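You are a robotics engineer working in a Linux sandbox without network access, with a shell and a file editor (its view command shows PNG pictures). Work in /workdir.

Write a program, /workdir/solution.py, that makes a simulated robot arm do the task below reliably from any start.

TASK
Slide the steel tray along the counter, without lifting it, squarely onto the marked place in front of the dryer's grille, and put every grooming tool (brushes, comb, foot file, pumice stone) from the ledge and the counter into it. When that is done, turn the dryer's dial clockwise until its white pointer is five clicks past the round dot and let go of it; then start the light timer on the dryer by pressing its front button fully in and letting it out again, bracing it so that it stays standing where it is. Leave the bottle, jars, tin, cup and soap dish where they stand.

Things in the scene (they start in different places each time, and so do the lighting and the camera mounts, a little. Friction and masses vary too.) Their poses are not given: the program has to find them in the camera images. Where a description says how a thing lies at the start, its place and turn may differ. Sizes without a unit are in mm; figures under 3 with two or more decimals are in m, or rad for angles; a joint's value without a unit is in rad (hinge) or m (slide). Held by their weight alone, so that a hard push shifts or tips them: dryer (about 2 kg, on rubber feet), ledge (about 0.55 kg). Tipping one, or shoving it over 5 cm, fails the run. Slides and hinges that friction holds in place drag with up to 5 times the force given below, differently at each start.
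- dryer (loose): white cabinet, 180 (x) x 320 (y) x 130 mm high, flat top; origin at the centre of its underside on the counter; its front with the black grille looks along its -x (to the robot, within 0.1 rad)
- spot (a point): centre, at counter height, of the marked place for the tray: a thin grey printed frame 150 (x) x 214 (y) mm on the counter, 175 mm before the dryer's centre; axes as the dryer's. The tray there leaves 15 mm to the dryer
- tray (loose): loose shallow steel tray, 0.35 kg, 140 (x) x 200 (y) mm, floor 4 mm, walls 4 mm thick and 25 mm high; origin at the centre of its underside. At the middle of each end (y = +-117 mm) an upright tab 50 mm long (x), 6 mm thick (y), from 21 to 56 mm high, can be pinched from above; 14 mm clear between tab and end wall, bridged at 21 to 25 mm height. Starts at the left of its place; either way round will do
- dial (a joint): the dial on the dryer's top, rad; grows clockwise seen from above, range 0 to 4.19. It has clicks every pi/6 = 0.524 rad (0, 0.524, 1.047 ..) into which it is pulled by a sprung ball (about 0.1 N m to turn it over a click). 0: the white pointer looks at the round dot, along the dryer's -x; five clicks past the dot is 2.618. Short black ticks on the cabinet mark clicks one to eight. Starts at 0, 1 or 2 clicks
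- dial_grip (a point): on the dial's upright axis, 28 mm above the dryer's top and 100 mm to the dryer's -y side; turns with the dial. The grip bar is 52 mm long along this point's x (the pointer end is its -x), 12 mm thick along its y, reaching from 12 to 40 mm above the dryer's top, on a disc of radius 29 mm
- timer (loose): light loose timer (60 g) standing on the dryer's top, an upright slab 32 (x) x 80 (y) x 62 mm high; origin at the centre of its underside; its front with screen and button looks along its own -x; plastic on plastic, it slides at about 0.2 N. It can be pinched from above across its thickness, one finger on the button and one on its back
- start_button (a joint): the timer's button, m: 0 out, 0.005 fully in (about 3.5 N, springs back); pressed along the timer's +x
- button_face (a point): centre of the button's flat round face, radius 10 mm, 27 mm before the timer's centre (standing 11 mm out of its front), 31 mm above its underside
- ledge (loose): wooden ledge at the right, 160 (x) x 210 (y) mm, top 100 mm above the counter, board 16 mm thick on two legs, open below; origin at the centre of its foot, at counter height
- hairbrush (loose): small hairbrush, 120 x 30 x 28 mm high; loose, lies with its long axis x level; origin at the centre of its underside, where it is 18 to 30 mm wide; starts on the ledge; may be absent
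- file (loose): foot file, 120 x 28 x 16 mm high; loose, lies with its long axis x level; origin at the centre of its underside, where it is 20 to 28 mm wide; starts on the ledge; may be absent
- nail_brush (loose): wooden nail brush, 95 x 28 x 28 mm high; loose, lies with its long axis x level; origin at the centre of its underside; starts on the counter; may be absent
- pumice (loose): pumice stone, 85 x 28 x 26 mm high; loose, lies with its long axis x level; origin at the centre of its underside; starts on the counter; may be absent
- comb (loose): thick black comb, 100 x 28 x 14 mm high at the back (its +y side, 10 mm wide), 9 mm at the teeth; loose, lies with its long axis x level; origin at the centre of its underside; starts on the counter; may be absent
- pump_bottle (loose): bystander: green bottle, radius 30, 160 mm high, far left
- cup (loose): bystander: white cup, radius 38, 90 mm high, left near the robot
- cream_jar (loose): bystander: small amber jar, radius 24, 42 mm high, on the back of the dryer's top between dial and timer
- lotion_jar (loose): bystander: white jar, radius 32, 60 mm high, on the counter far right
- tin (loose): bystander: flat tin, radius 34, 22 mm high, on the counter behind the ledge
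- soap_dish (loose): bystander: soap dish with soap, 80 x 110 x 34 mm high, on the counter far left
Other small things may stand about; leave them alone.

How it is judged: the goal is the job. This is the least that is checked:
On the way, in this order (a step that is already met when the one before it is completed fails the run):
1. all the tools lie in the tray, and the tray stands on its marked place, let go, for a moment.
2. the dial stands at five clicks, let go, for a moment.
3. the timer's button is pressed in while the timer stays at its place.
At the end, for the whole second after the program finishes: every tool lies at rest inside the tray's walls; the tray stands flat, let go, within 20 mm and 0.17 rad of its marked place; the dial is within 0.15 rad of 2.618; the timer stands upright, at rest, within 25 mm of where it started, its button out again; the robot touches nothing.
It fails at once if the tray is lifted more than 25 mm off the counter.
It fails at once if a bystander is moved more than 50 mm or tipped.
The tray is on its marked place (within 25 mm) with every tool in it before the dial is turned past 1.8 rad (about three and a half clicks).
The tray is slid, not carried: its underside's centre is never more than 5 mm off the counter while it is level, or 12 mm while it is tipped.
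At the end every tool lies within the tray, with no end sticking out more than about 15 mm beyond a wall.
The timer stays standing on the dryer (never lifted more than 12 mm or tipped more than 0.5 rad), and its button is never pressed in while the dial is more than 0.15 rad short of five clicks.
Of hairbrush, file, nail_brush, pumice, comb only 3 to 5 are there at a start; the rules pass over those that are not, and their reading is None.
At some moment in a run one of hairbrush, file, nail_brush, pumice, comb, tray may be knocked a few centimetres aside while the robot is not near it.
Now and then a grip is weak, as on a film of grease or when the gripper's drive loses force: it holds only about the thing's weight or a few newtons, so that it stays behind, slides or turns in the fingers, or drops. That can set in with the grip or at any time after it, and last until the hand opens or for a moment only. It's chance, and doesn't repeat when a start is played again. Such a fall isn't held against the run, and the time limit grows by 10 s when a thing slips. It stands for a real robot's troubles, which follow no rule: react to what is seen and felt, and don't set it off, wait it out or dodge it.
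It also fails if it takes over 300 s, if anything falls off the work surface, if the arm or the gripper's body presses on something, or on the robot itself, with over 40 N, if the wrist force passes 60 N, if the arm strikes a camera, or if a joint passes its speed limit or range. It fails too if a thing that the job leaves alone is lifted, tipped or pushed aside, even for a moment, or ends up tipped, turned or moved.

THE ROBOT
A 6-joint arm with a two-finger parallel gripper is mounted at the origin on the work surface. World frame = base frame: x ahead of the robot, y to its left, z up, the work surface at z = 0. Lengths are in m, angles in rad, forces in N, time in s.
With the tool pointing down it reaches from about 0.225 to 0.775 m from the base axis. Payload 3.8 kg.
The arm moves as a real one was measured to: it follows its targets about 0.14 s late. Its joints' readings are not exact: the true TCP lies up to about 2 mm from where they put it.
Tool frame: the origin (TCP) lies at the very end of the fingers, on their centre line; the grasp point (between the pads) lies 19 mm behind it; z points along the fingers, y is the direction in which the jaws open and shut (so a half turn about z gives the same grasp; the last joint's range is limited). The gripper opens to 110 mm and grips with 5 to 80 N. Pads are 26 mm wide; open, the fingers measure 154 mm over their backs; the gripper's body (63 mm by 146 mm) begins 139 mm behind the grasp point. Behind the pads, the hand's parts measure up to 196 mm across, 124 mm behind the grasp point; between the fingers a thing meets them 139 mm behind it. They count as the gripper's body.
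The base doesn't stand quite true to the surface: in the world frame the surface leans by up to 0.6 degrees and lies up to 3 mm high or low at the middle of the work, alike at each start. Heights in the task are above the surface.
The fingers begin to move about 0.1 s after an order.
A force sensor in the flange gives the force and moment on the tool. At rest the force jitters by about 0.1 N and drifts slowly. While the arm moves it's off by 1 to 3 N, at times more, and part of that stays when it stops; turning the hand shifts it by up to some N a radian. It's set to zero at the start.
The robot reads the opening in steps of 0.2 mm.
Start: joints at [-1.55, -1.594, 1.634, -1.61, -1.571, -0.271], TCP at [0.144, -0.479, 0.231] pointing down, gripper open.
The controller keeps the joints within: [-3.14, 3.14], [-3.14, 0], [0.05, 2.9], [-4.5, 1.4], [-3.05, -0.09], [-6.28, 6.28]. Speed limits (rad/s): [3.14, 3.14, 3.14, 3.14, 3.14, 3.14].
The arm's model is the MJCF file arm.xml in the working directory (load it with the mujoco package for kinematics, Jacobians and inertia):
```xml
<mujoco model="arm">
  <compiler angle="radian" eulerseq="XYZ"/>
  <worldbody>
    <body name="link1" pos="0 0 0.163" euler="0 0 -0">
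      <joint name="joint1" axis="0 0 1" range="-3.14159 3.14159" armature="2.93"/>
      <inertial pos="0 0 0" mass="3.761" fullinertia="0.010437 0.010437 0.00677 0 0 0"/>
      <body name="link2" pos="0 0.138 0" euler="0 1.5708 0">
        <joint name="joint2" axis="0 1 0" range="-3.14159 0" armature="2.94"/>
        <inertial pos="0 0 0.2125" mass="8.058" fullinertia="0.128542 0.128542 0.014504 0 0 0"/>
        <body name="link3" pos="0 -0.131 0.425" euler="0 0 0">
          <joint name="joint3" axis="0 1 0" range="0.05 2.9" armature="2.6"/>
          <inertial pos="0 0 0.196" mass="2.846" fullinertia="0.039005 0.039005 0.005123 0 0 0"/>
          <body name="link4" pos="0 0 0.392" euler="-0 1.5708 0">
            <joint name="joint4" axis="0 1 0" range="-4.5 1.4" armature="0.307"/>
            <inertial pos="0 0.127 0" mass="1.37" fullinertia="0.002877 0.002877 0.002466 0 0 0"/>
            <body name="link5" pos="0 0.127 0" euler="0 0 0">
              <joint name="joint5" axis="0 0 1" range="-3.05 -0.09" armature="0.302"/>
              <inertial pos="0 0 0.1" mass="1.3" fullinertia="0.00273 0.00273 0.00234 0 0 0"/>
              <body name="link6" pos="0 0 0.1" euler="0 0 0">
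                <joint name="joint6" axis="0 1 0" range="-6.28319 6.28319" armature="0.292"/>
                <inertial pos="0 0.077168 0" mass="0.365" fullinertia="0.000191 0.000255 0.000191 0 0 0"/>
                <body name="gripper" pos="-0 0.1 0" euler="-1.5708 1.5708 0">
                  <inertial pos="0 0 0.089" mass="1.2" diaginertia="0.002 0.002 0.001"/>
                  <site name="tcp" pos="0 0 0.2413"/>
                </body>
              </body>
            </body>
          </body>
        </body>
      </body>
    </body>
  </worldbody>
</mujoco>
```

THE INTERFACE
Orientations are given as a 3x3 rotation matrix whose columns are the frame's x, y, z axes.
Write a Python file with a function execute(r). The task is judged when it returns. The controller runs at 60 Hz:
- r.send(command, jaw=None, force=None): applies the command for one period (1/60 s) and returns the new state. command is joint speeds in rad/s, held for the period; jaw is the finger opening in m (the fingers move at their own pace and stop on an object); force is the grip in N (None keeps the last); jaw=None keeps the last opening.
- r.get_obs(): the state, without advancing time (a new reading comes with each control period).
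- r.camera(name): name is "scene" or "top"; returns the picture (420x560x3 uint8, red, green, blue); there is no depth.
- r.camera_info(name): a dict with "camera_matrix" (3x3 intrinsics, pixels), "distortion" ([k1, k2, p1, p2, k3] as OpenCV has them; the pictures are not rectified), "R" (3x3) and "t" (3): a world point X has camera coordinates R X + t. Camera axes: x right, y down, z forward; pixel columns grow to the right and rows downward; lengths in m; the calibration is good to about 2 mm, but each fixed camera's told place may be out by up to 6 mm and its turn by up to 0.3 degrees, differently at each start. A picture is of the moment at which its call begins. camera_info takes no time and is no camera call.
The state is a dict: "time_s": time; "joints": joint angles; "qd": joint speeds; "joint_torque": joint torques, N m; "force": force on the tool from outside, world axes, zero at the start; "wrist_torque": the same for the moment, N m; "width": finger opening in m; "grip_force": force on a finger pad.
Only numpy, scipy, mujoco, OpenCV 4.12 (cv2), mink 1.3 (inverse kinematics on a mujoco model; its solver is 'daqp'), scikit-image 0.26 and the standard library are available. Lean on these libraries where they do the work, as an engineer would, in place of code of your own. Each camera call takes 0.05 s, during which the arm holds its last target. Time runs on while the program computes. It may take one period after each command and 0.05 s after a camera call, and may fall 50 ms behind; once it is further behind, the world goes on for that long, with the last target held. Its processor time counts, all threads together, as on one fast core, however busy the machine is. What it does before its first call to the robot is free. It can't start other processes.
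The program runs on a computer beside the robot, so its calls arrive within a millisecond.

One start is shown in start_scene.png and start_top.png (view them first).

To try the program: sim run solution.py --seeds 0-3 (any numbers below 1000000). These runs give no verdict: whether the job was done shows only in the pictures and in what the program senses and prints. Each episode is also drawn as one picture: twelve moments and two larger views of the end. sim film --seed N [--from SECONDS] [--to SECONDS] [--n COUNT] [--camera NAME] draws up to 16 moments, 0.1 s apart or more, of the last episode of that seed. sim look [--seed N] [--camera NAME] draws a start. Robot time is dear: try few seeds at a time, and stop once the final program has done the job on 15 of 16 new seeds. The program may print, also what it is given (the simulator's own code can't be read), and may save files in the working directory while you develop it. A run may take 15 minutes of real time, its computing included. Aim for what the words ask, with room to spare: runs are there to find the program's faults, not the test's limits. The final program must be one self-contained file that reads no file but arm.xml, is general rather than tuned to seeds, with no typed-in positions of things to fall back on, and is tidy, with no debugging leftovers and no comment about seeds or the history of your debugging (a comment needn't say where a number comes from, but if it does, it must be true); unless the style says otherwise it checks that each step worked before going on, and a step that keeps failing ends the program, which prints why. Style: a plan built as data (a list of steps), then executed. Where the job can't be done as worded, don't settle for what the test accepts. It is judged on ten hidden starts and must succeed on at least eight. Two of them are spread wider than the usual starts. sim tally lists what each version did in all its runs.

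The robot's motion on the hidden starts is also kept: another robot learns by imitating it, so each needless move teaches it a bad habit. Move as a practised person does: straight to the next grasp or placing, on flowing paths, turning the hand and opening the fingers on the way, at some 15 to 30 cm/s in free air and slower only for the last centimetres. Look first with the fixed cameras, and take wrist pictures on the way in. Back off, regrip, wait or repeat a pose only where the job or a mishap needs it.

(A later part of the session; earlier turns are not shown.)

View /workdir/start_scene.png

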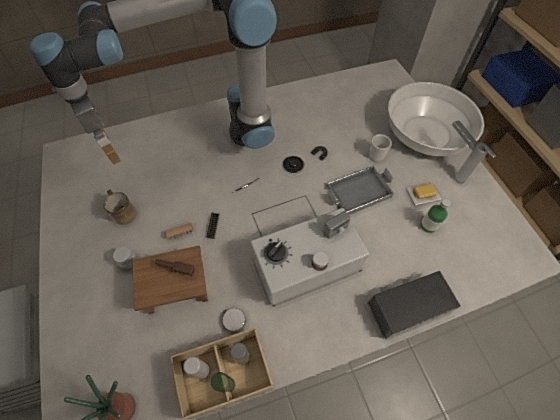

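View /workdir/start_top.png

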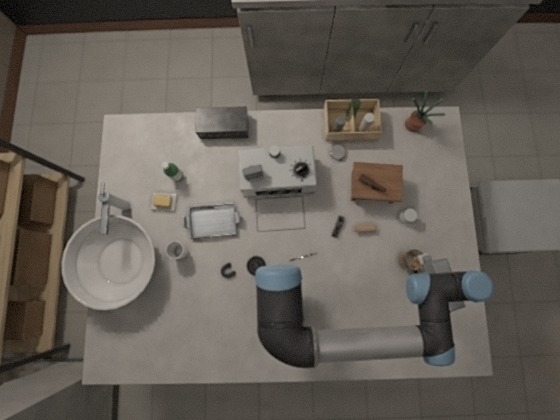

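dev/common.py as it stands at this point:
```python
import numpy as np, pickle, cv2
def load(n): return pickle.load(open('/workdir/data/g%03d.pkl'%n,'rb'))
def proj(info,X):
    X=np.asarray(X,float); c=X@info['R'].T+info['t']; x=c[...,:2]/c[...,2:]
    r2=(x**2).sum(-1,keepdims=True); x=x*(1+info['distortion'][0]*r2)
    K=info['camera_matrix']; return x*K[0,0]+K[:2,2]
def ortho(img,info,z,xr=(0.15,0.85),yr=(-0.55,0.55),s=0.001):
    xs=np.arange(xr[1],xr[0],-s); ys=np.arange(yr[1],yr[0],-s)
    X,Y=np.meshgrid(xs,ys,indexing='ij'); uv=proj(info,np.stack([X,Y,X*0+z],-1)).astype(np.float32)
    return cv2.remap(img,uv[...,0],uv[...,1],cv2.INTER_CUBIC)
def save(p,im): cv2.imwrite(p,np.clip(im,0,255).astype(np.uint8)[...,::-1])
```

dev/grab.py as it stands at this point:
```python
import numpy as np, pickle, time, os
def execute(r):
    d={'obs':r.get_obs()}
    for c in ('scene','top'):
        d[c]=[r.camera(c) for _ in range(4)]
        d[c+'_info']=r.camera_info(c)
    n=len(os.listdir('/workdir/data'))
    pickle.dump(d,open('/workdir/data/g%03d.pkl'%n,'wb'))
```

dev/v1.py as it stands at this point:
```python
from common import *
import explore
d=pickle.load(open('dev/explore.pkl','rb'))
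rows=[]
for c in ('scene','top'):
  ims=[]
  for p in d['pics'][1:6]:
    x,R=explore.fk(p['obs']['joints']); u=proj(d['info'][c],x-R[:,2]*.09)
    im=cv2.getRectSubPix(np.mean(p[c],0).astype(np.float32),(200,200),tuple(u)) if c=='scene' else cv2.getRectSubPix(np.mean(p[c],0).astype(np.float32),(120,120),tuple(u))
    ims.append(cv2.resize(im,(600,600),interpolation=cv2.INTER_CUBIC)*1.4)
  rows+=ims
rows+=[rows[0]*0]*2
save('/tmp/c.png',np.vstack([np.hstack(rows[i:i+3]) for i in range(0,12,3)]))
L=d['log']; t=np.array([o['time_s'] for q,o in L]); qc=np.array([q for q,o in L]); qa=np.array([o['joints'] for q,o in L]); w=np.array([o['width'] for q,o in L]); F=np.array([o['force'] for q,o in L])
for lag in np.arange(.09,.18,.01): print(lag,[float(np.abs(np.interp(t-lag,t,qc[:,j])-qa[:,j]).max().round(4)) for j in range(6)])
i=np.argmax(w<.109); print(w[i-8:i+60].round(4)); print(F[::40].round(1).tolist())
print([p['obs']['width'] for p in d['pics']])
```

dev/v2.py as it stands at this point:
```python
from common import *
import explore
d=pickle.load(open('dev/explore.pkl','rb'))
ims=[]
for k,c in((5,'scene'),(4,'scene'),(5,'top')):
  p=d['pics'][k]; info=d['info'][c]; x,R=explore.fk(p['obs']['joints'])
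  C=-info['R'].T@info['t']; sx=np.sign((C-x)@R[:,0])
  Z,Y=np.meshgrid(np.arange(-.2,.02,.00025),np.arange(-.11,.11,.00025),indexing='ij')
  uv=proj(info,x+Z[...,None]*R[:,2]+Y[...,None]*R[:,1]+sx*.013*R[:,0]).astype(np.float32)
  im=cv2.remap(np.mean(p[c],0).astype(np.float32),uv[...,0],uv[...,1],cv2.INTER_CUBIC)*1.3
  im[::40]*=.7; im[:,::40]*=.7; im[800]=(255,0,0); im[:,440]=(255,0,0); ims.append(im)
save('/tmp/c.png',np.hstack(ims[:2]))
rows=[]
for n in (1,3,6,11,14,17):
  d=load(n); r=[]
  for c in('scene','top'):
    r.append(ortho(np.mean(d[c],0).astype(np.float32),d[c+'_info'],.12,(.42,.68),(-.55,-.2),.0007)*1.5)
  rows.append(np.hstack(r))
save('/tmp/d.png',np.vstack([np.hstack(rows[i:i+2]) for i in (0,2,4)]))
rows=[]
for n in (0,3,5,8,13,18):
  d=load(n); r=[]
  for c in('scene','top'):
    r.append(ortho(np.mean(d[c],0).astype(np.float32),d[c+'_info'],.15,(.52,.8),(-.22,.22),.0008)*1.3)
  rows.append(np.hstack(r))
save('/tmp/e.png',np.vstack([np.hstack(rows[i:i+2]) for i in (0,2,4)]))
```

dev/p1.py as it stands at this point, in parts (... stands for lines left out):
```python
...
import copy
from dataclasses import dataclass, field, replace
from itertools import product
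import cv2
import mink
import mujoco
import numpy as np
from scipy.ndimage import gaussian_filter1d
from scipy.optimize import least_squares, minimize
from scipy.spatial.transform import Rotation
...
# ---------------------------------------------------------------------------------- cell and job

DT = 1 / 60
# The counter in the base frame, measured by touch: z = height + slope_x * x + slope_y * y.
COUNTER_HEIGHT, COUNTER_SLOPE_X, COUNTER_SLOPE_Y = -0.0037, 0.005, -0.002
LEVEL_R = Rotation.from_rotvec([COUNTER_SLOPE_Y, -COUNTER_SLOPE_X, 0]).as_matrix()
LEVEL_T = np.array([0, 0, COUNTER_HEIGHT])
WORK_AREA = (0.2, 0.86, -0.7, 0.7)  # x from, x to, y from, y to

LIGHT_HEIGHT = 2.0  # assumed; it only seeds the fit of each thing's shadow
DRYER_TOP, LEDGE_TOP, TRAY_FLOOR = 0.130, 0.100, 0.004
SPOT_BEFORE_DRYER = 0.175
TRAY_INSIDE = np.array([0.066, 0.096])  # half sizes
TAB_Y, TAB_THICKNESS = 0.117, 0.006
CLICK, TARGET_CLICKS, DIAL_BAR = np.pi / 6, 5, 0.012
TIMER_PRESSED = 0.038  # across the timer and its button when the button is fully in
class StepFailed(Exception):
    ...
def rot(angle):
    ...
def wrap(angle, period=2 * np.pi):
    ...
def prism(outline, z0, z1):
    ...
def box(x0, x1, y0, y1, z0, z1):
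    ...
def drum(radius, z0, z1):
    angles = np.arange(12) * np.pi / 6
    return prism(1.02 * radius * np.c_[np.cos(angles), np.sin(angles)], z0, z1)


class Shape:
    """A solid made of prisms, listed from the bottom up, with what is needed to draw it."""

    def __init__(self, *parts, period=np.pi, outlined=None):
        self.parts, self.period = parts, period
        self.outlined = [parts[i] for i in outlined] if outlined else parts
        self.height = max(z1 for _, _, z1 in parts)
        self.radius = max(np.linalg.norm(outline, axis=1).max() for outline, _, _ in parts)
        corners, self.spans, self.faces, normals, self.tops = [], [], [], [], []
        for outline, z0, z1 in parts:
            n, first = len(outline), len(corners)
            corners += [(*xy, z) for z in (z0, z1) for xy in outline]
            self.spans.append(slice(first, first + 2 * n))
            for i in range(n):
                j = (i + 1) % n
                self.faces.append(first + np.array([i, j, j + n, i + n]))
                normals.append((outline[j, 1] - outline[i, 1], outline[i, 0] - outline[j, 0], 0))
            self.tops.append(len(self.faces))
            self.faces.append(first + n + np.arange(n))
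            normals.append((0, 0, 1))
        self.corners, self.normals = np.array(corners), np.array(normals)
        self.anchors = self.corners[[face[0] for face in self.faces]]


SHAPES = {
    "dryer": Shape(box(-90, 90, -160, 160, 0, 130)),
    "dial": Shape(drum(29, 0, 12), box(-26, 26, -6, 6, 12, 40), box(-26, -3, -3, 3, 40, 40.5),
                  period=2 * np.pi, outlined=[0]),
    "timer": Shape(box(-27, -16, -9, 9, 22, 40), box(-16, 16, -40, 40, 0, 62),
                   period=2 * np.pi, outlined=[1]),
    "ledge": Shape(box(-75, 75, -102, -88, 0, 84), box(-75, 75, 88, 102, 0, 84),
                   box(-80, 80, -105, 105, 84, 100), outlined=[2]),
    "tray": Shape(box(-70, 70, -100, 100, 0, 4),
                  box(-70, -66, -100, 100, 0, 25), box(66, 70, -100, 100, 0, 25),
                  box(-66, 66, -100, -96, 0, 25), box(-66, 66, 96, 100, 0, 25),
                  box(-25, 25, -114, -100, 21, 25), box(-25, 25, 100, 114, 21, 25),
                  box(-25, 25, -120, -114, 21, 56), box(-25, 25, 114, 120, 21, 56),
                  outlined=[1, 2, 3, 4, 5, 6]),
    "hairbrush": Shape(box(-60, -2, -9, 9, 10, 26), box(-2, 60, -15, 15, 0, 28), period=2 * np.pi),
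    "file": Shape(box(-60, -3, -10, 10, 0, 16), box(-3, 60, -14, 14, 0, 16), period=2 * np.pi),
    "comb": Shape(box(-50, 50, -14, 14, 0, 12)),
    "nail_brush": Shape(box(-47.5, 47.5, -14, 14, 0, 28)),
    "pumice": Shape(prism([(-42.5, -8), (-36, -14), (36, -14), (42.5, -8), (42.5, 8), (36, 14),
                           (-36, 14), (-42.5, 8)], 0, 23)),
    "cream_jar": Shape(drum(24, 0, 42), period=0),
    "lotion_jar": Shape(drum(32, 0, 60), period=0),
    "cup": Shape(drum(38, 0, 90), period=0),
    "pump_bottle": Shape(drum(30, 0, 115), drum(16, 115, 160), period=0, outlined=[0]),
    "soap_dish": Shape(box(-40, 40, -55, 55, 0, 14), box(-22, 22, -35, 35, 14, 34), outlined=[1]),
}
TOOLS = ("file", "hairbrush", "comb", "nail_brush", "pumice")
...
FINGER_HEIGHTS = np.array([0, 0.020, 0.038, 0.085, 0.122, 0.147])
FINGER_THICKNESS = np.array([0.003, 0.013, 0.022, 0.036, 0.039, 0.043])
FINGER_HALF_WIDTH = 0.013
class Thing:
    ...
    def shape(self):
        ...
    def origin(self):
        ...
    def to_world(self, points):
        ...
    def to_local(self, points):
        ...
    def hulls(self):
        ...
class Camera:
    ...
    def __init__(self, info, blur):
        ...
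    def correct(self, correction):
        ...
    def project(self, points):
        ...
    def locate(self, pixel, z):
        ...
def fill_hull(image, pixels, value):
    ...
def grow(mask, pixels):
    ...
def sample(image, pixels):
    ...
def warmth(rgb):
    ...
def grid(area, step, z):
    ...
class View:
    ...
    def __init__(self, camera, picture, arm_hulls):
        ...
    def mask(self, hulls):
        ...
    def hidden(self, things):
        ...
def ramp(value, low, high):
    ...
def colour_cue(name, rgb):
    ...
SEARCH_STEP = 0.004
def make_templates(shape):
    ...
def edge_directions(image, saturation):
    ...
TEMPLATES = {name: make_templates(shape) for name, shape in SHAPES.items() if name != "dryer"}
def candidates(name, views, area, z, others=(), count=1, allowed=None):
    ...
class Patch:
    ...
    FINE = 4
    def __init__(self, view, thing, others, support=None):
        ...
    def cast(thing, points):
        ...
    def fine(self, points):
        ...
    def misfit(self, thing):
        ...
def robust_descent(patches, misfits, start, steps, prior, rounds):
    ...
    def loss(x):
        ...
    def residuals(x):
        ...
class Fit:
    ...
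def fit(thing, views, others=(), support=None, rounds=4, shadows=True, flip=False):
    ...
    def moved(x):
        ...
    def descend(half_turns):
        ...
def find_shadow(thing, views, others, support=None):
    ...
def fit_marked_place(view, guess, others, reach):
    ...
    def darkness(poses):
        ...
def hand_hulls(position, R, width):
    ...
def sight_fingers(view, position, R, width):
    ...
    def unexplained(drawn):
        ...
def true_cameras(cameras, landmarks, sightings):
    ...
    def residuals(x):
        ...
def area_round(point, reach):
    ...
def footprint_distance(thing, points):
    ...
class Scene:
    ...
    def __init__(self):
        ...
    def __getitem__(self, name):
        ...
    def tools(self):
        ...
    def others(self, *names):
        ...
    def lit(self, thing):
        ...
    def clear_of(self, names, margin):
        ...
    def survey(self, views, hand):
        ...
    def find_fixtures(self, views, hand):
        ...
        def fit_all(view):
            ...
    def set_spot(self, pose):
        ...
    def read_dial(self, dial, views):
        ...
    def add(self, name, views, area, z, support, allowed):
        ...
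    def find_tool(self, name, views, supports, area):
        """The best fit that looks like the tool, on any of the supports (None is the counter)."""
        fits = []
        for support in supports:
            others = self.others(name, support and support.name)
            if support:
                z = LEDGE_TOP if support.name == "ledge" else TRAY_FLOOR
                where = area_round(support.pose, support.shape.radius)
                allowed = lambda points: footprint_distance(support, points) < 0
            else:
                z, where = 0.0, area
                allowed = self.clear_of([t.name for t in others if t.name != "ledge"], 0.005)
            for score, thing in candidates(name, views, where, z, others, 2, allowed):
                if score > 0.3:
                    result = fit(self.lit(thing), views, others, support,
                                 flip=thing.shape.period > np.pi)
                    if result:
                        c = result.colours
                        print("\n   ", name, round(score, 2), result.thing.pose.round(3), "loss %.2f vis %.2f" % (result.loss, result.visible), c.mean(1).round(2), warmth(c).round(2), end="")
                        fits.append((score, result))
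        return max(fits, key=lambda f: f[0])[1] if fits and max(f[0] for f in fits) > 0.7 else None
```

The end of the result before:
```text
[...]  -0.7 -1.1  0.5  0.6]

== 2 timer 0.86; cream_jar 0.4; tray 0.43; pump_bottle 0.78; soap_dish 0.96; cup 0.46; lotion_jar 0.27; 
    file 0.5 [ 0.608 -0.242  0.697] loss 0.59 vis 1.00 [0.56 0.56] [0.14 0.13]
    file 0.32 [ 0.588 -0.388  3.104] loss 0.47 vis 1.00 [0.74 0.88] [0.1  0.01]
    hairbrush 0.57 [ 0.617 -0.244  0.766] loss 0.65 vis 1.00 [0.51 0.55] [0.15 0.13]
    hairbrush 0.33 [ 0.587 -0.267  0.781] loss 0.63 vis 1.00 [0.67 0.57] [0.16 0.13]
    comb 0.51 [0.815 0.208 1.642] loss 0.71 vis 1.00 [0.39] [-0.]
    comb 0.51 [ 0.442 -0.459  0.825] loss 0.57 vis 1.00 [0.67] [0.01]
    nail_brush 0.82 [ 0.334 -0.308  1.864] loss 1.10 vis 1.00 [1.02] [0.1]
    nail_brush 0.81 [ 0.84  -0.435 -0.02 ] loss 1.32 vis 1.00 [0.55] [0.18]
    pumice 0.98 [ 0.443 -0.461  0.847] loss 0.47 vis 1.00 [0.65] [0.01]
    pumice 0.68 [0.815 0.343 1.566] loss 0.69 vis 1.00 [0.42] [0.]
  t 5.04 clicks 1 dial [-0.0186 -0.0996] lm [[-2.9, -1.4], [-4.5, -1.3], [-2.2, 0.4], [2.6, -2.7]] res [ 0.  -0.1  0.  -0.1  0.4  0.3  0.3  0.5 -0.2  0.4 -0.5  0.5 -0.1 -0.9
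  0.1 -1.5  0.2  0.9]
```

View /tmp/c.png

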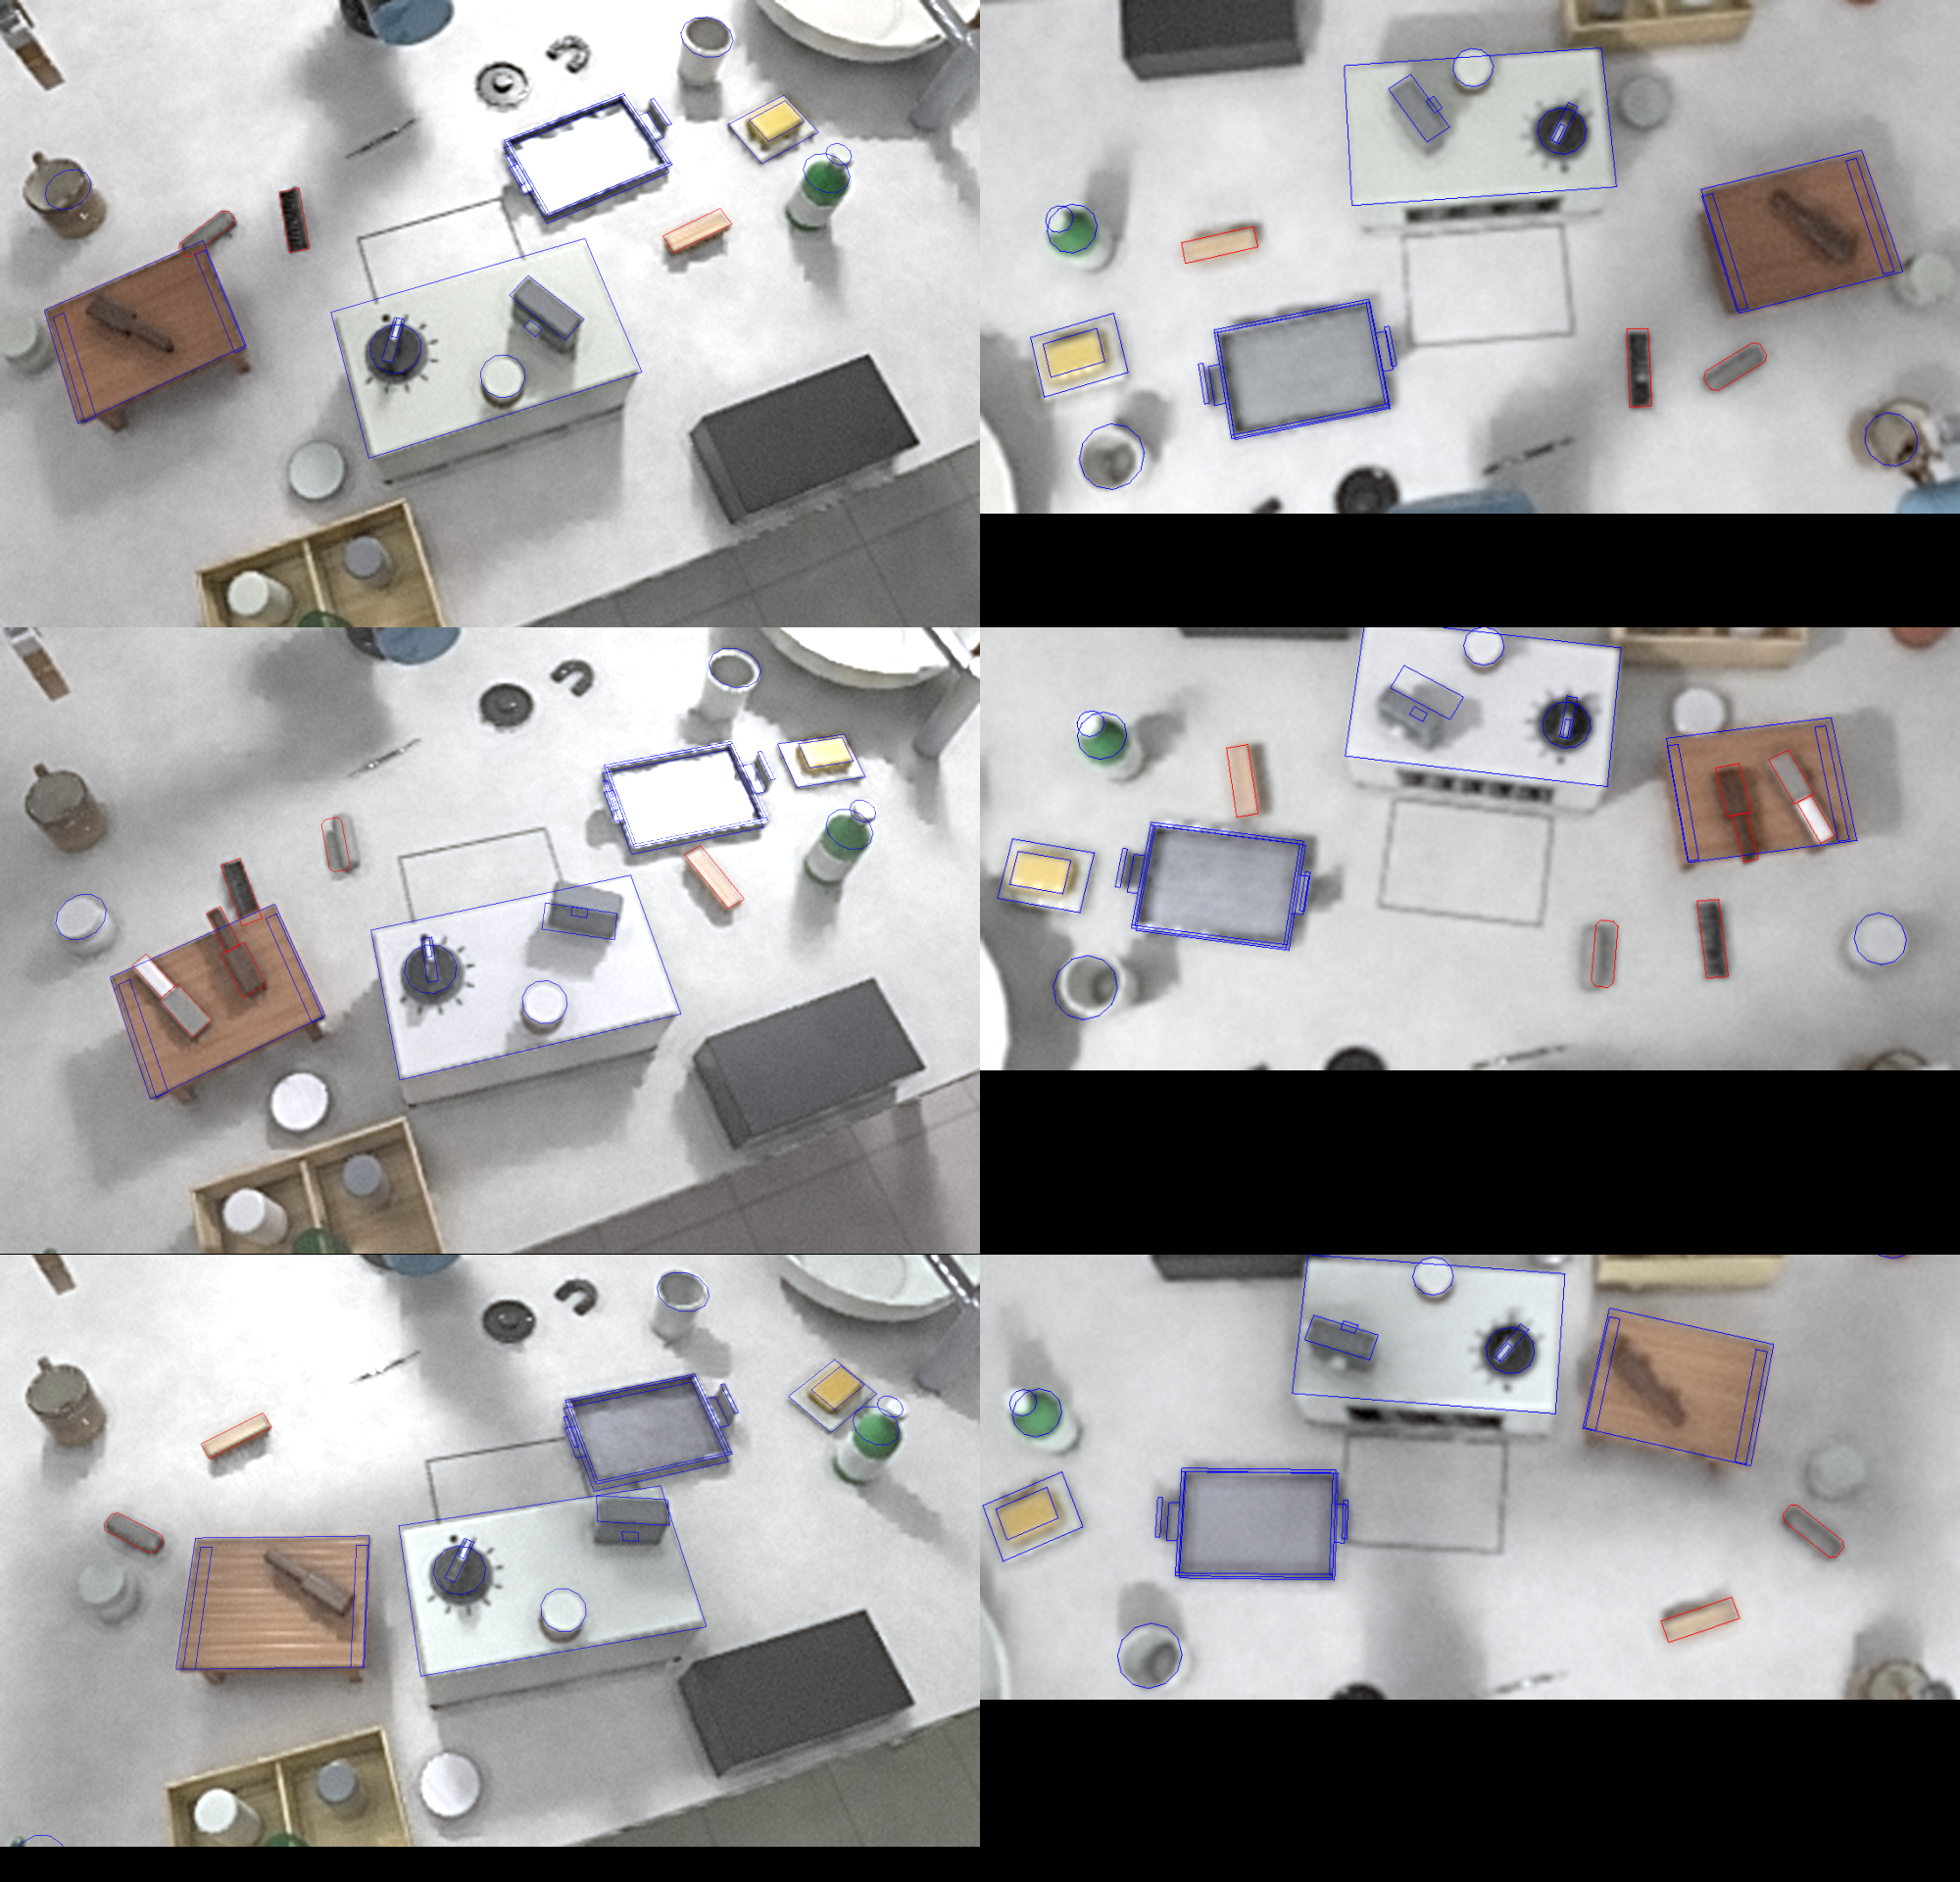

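```bash
cd /workdir; export OPENBLAS_NUM_THREADS=1 OMP_NUM_THREADS=1; sed -i 's/max(f\[0\] for f in fits) > 0.7/max(f[0] for f in fits) > (0.5 if name=="hairbrush" else 0.72)/; s/box(-75, 75, -102, -88, 0, 84), box(-75, 75, 88, 102, 0, 84)/box(-75, 75, -93, -77, 0, 84), box(-75, 75, 77, 93, 0, 84)/; s/^WORK_AREA = (0.2, 0.86/WORK_AREA = (0.26, 0.78/' dev/p1.py
cat > dev/t4.py <<'E'
import sys,io,contextlib; from p1 import *
import pickle, time, explore
from multiprocessing import Pool
def one(n):
    d=pickle.load(open('data/g%03d.pkl'%n,'rb'))
    x,R=explore.fk(d['obs']['joints']); x=LEVEL_R.T@(x-LEVEL_T); R=LEVEL_R.T@R
    views=[View(Camera(d[c+'_info'],b),np.mean(d[c],0).astype(np.float32),[]) for c,b in(('scene',.55),('top',1.))]
    t=time.process_time(); S=Scene()
    with contextlib.redirect_stdout(io.StringIO()): S.survey(views,(x,R,.11))
    s='%d %.1fs ledge0 %s'%(n,time.process_time()-t,S['ledge'].shadow.round(2))
    for nm in ('cream_jar','dial','tray','cup','pump_bottle'):
        sup=S['dryer'] if S[nm].z>0 else None; o=S.others(nm,sup and 'dryer'); th=S[nm]
        th=replace(th,shadow=find_shadow(th,views,o,sup)); th=fit(th,views,o,sup,rounds=8).thing
        s+=' %s %s'%(nm[:5],th.shadow.round(2))
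    return s,S,views
if __name__=='__main__':
    R=Pool(4).map(one,range(20))
    for r in R: print(r[0])
    from common import save
    rows=[]
    for nm in ('hairbrush','file','comb','nail_brush','pumice','dial'):
        ims=[]
        for c in (0,1):
            A=[]
            for _,S,V in R:
                if nm in S.things:
                    t=S[nm]; A.append(sample(V[c].rgb,V[c].camera.project(t.to_world(grid((-.08,.08,-.04,.04),.00025,t.shape.height)))))
            a=np.median(A,0)*220; a[::40]*=.8; a[:,::40]*=.8; ims.append(a)
        rows.append(np.hstack(ims))
    save('/tmp/c.png',np.vstack(rows))
    ims=[]
    for c,xx in((0,.08),(1,-.08)):
        A=[]
        for _,S,V in R:
            g=grid((-.13,.13,-.02,.12),.0004,xx)[::-1][...,[2,0,1]]; A.append(sample(V[c].rgb,V[c].camera.project(S['ledge'].to_world(g))))
        a=np.median(A,0)*220; a[::25]*=.8; a[:,::25]*=.8; ims.append(a)
    save('/tmp/d.png',np.hstack(ims))
    print(np.array([S['dryer'].to_local(S['dial'].origin)[:2] for _,S,_ in R]).T.round(4))
    print(np.array([S['dryer'].to_local(S['cream_jar'].origin)[:2] for _,S,_ in R]).T.round(3))
    L=np.array([(S.lm[0]-S.lm[1])[:,:2] for _,S,_ in R])*1000; print(L.mean(0).round(1),L.std(0).round(1),(L-L[:,:1]).std(0).round(1))
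E
python dev/t4.py
```

View /tmp/c.png

View /tmp/d.png

```text
0 3.7s ledge0 [-0.02 -0.3 ] cream [0.2 0.2] dial [ 0.69 -0.47] tray [ 0.71 -0.43] cup [ 0.53 -0.18] pump_ [ 0.68 -0.09]
1 3.5s ledge0 [ 0.4  -0.59] cream [ 0.66 -0.64] dial [ 0.23 -0.75] tray [ 0.51 -0.59] cup [ 0.5  -0.56] pump_ [ 0.5  -0.38]
2 3.9s ledge0 [-0.01  0.11] cream [-0.19 -0.29] dial [0.55 0.41] tray [0.39 0.2 ] cup [0.72 0.38] pump_ [0.75 0.46]
3 4.4s ledge0 [-0.3  -0.74] cream [-0.68  0.14] dial [-0.18 -0.63] tray [-0.34 -0.59] cup [-0.24 -0.57] pump_ [-0.21 -0.25]
4 4.0s ledge0 [0.48 1.22] cream [-0.33 -0.67] dial [0.25 0.39] tray [ 0.24 -0.54] cup [ 0.04 -0.9 ] pump_ [-0.4  -0.05]
5 3.4s ledge0 [ 0.29 -0.88] cream [ 0.43 -0.59] dial [ 0.18 -0.65] tray [ 0.21 -0.55] cup [ 0.07 -0.54] pump_ [ 0.24 -0.18]
6 3.5s ledge0 [0.09 0.01] cream [0.29 1.12] dial [0.63 0.29] tray [0.67 0.05] cup [0.51 0.18] pump_ [0.18 0.29]
7 3.5s ledge0 [-0.79 -0.48] cream [-0.61 -0.18] dial [-0.6  -0.35] tray [-0.73 -0.1 ] cup [-0.85  0.06] pump_ [-0.57  0.16]
8 4.0s ledge0 [ 0.09 -0.14] cream [ 0.41 -0.4 ] dial [ 0.17 -0.67] tray [ 0.33 -0.64] cup [ 0.2  -0.45] pump_ [ 0.3  -0.22]
9 4.2s ledge0 [0.66 0.37] cream [0.6  0.27] dial [-0.39 -0.28] tray [-0.83  0.47] cup [ 0.26 -0.84] pump_ [0.13 0.38]
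10 3.2s ledge0 [-0.45 -0.02] cream [0.62 0.18] dial [0.57 0.41] tray [0.61 0.45] cup [0.65 0.52] pump_ [0.18 0.35]
11 3.5s ledge0 [ 0.53 -0.34] cream [0.29 1.13] dial [ 0.53 -0.53] tray [ 0.55 -0.42] cup [0.78 0.46] pump_ [ 0.46 -0.03]
12 3.4s ledge0 [0.45 0.48] cream [ 0.2  -0.56] dial [ 0.09 -0.74] tray [ 0.43 -0.47] cup [-0.75  0.26] pump_ [-0.11 -0.22]
13 4.2s ledge0 [0.02 0.42] cream [0.12 0.87] dial [0.13 0.69] tray [-0.04  1.01] cup [0.83 0.57] pump_ [-0.1   0.86]
14 4.3s ledge0 [0.27 0.56] cream [0.21 0.52] dial [0.25 0.63] tray [0.26 0.9 ] cup [-0.44  0.23] pump_ [-0.04  0.68]
15 3.4s ledge0 [-0.28  0.36] cream [-0.18  0.55] dial [-0.18  0.61] tray [-0.36  0.73] cup [-0.43  0.89] pump_ [-0.32  0.81]
16 4.2s ledge0 [ 0.36 -0.29] cream [0.32 0.69] dial [ 0.58 -0.34] tray [ 0.34 -0.67] cup [-0.59 -0.61] pump_ [ 0.24 -0.15]
17 3.5s ledge0 [-0.55  0.18] cream [-0.38  0.33] dial [0.33 0.49] tray [-0.5   0.41] cup [0.31 1.  ] pump_ [-0.25  0.4 ]
18 4.5s ledge0 [0.17 0.57] cream [0.26 0.62] dial [0.14 0.51] tray [-0.04  0.95] cup [-0.74  0.34] pump_ [-0.01  0.74]
19 4.2s ledge0 [-0.1  -0.05] cream [ 0.31 -0.04] dial [-0.56 -0.33] tray [-0.29  0.21] cup [0.57 0.27] pump_ [0.2  0.32]
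[[-0.0186 -0.022  -0.0191 -0.0427 -0.0409 -0.0408 -0.0222 -0.0199 -0.0432
  -0.0343 -0.0371 -0.0388 -0.0433 -0.0211 -0.0353 -0.0195 -0.0353 -0.0222
  -0.0226 -0.0363]
 [-0.0994 -0.1014 -0.0992 -0.0998 -0.102  -0.0988 -0.1005 -0.1024 -0.1031
  -0.0987 -0.1018 -0.0993 -0.1056 -0.1021 -0.0991 -0.1007 -0.1053 -0.1018
  -0.1004 -0.0964]]
[[ 0.059  0.054  0.057  0.028  0.033  0.037  0.049  0.053  0.032  0.04
   0.035  0.035  0.03   0.057  0.037  0.053  0.042  0.051  0.047  0.032]
 [ 0.003  0.009  0.001 -0.014 -0.015  0.001  0.002 -0.012  0.002  0.004
  -0.012 -0.018 -0.021 -0.013 -0.009 -0.018 -0.005 -0.01   0.005 -0.015]]
[[-10.7  -0.4]
 [-11.3  -0.3]
 [  1.1  -0.2]
 [  1.9  -0.5]] [[11.8  4.7]
 [11.9  4.7]
 [ 4.2  2.4]
 [ 4.7  4.5]] [[ 0.   0. ]
 [ 0.7  0. ]
 [11.3  3.1]
 [11.   3.1]]
```

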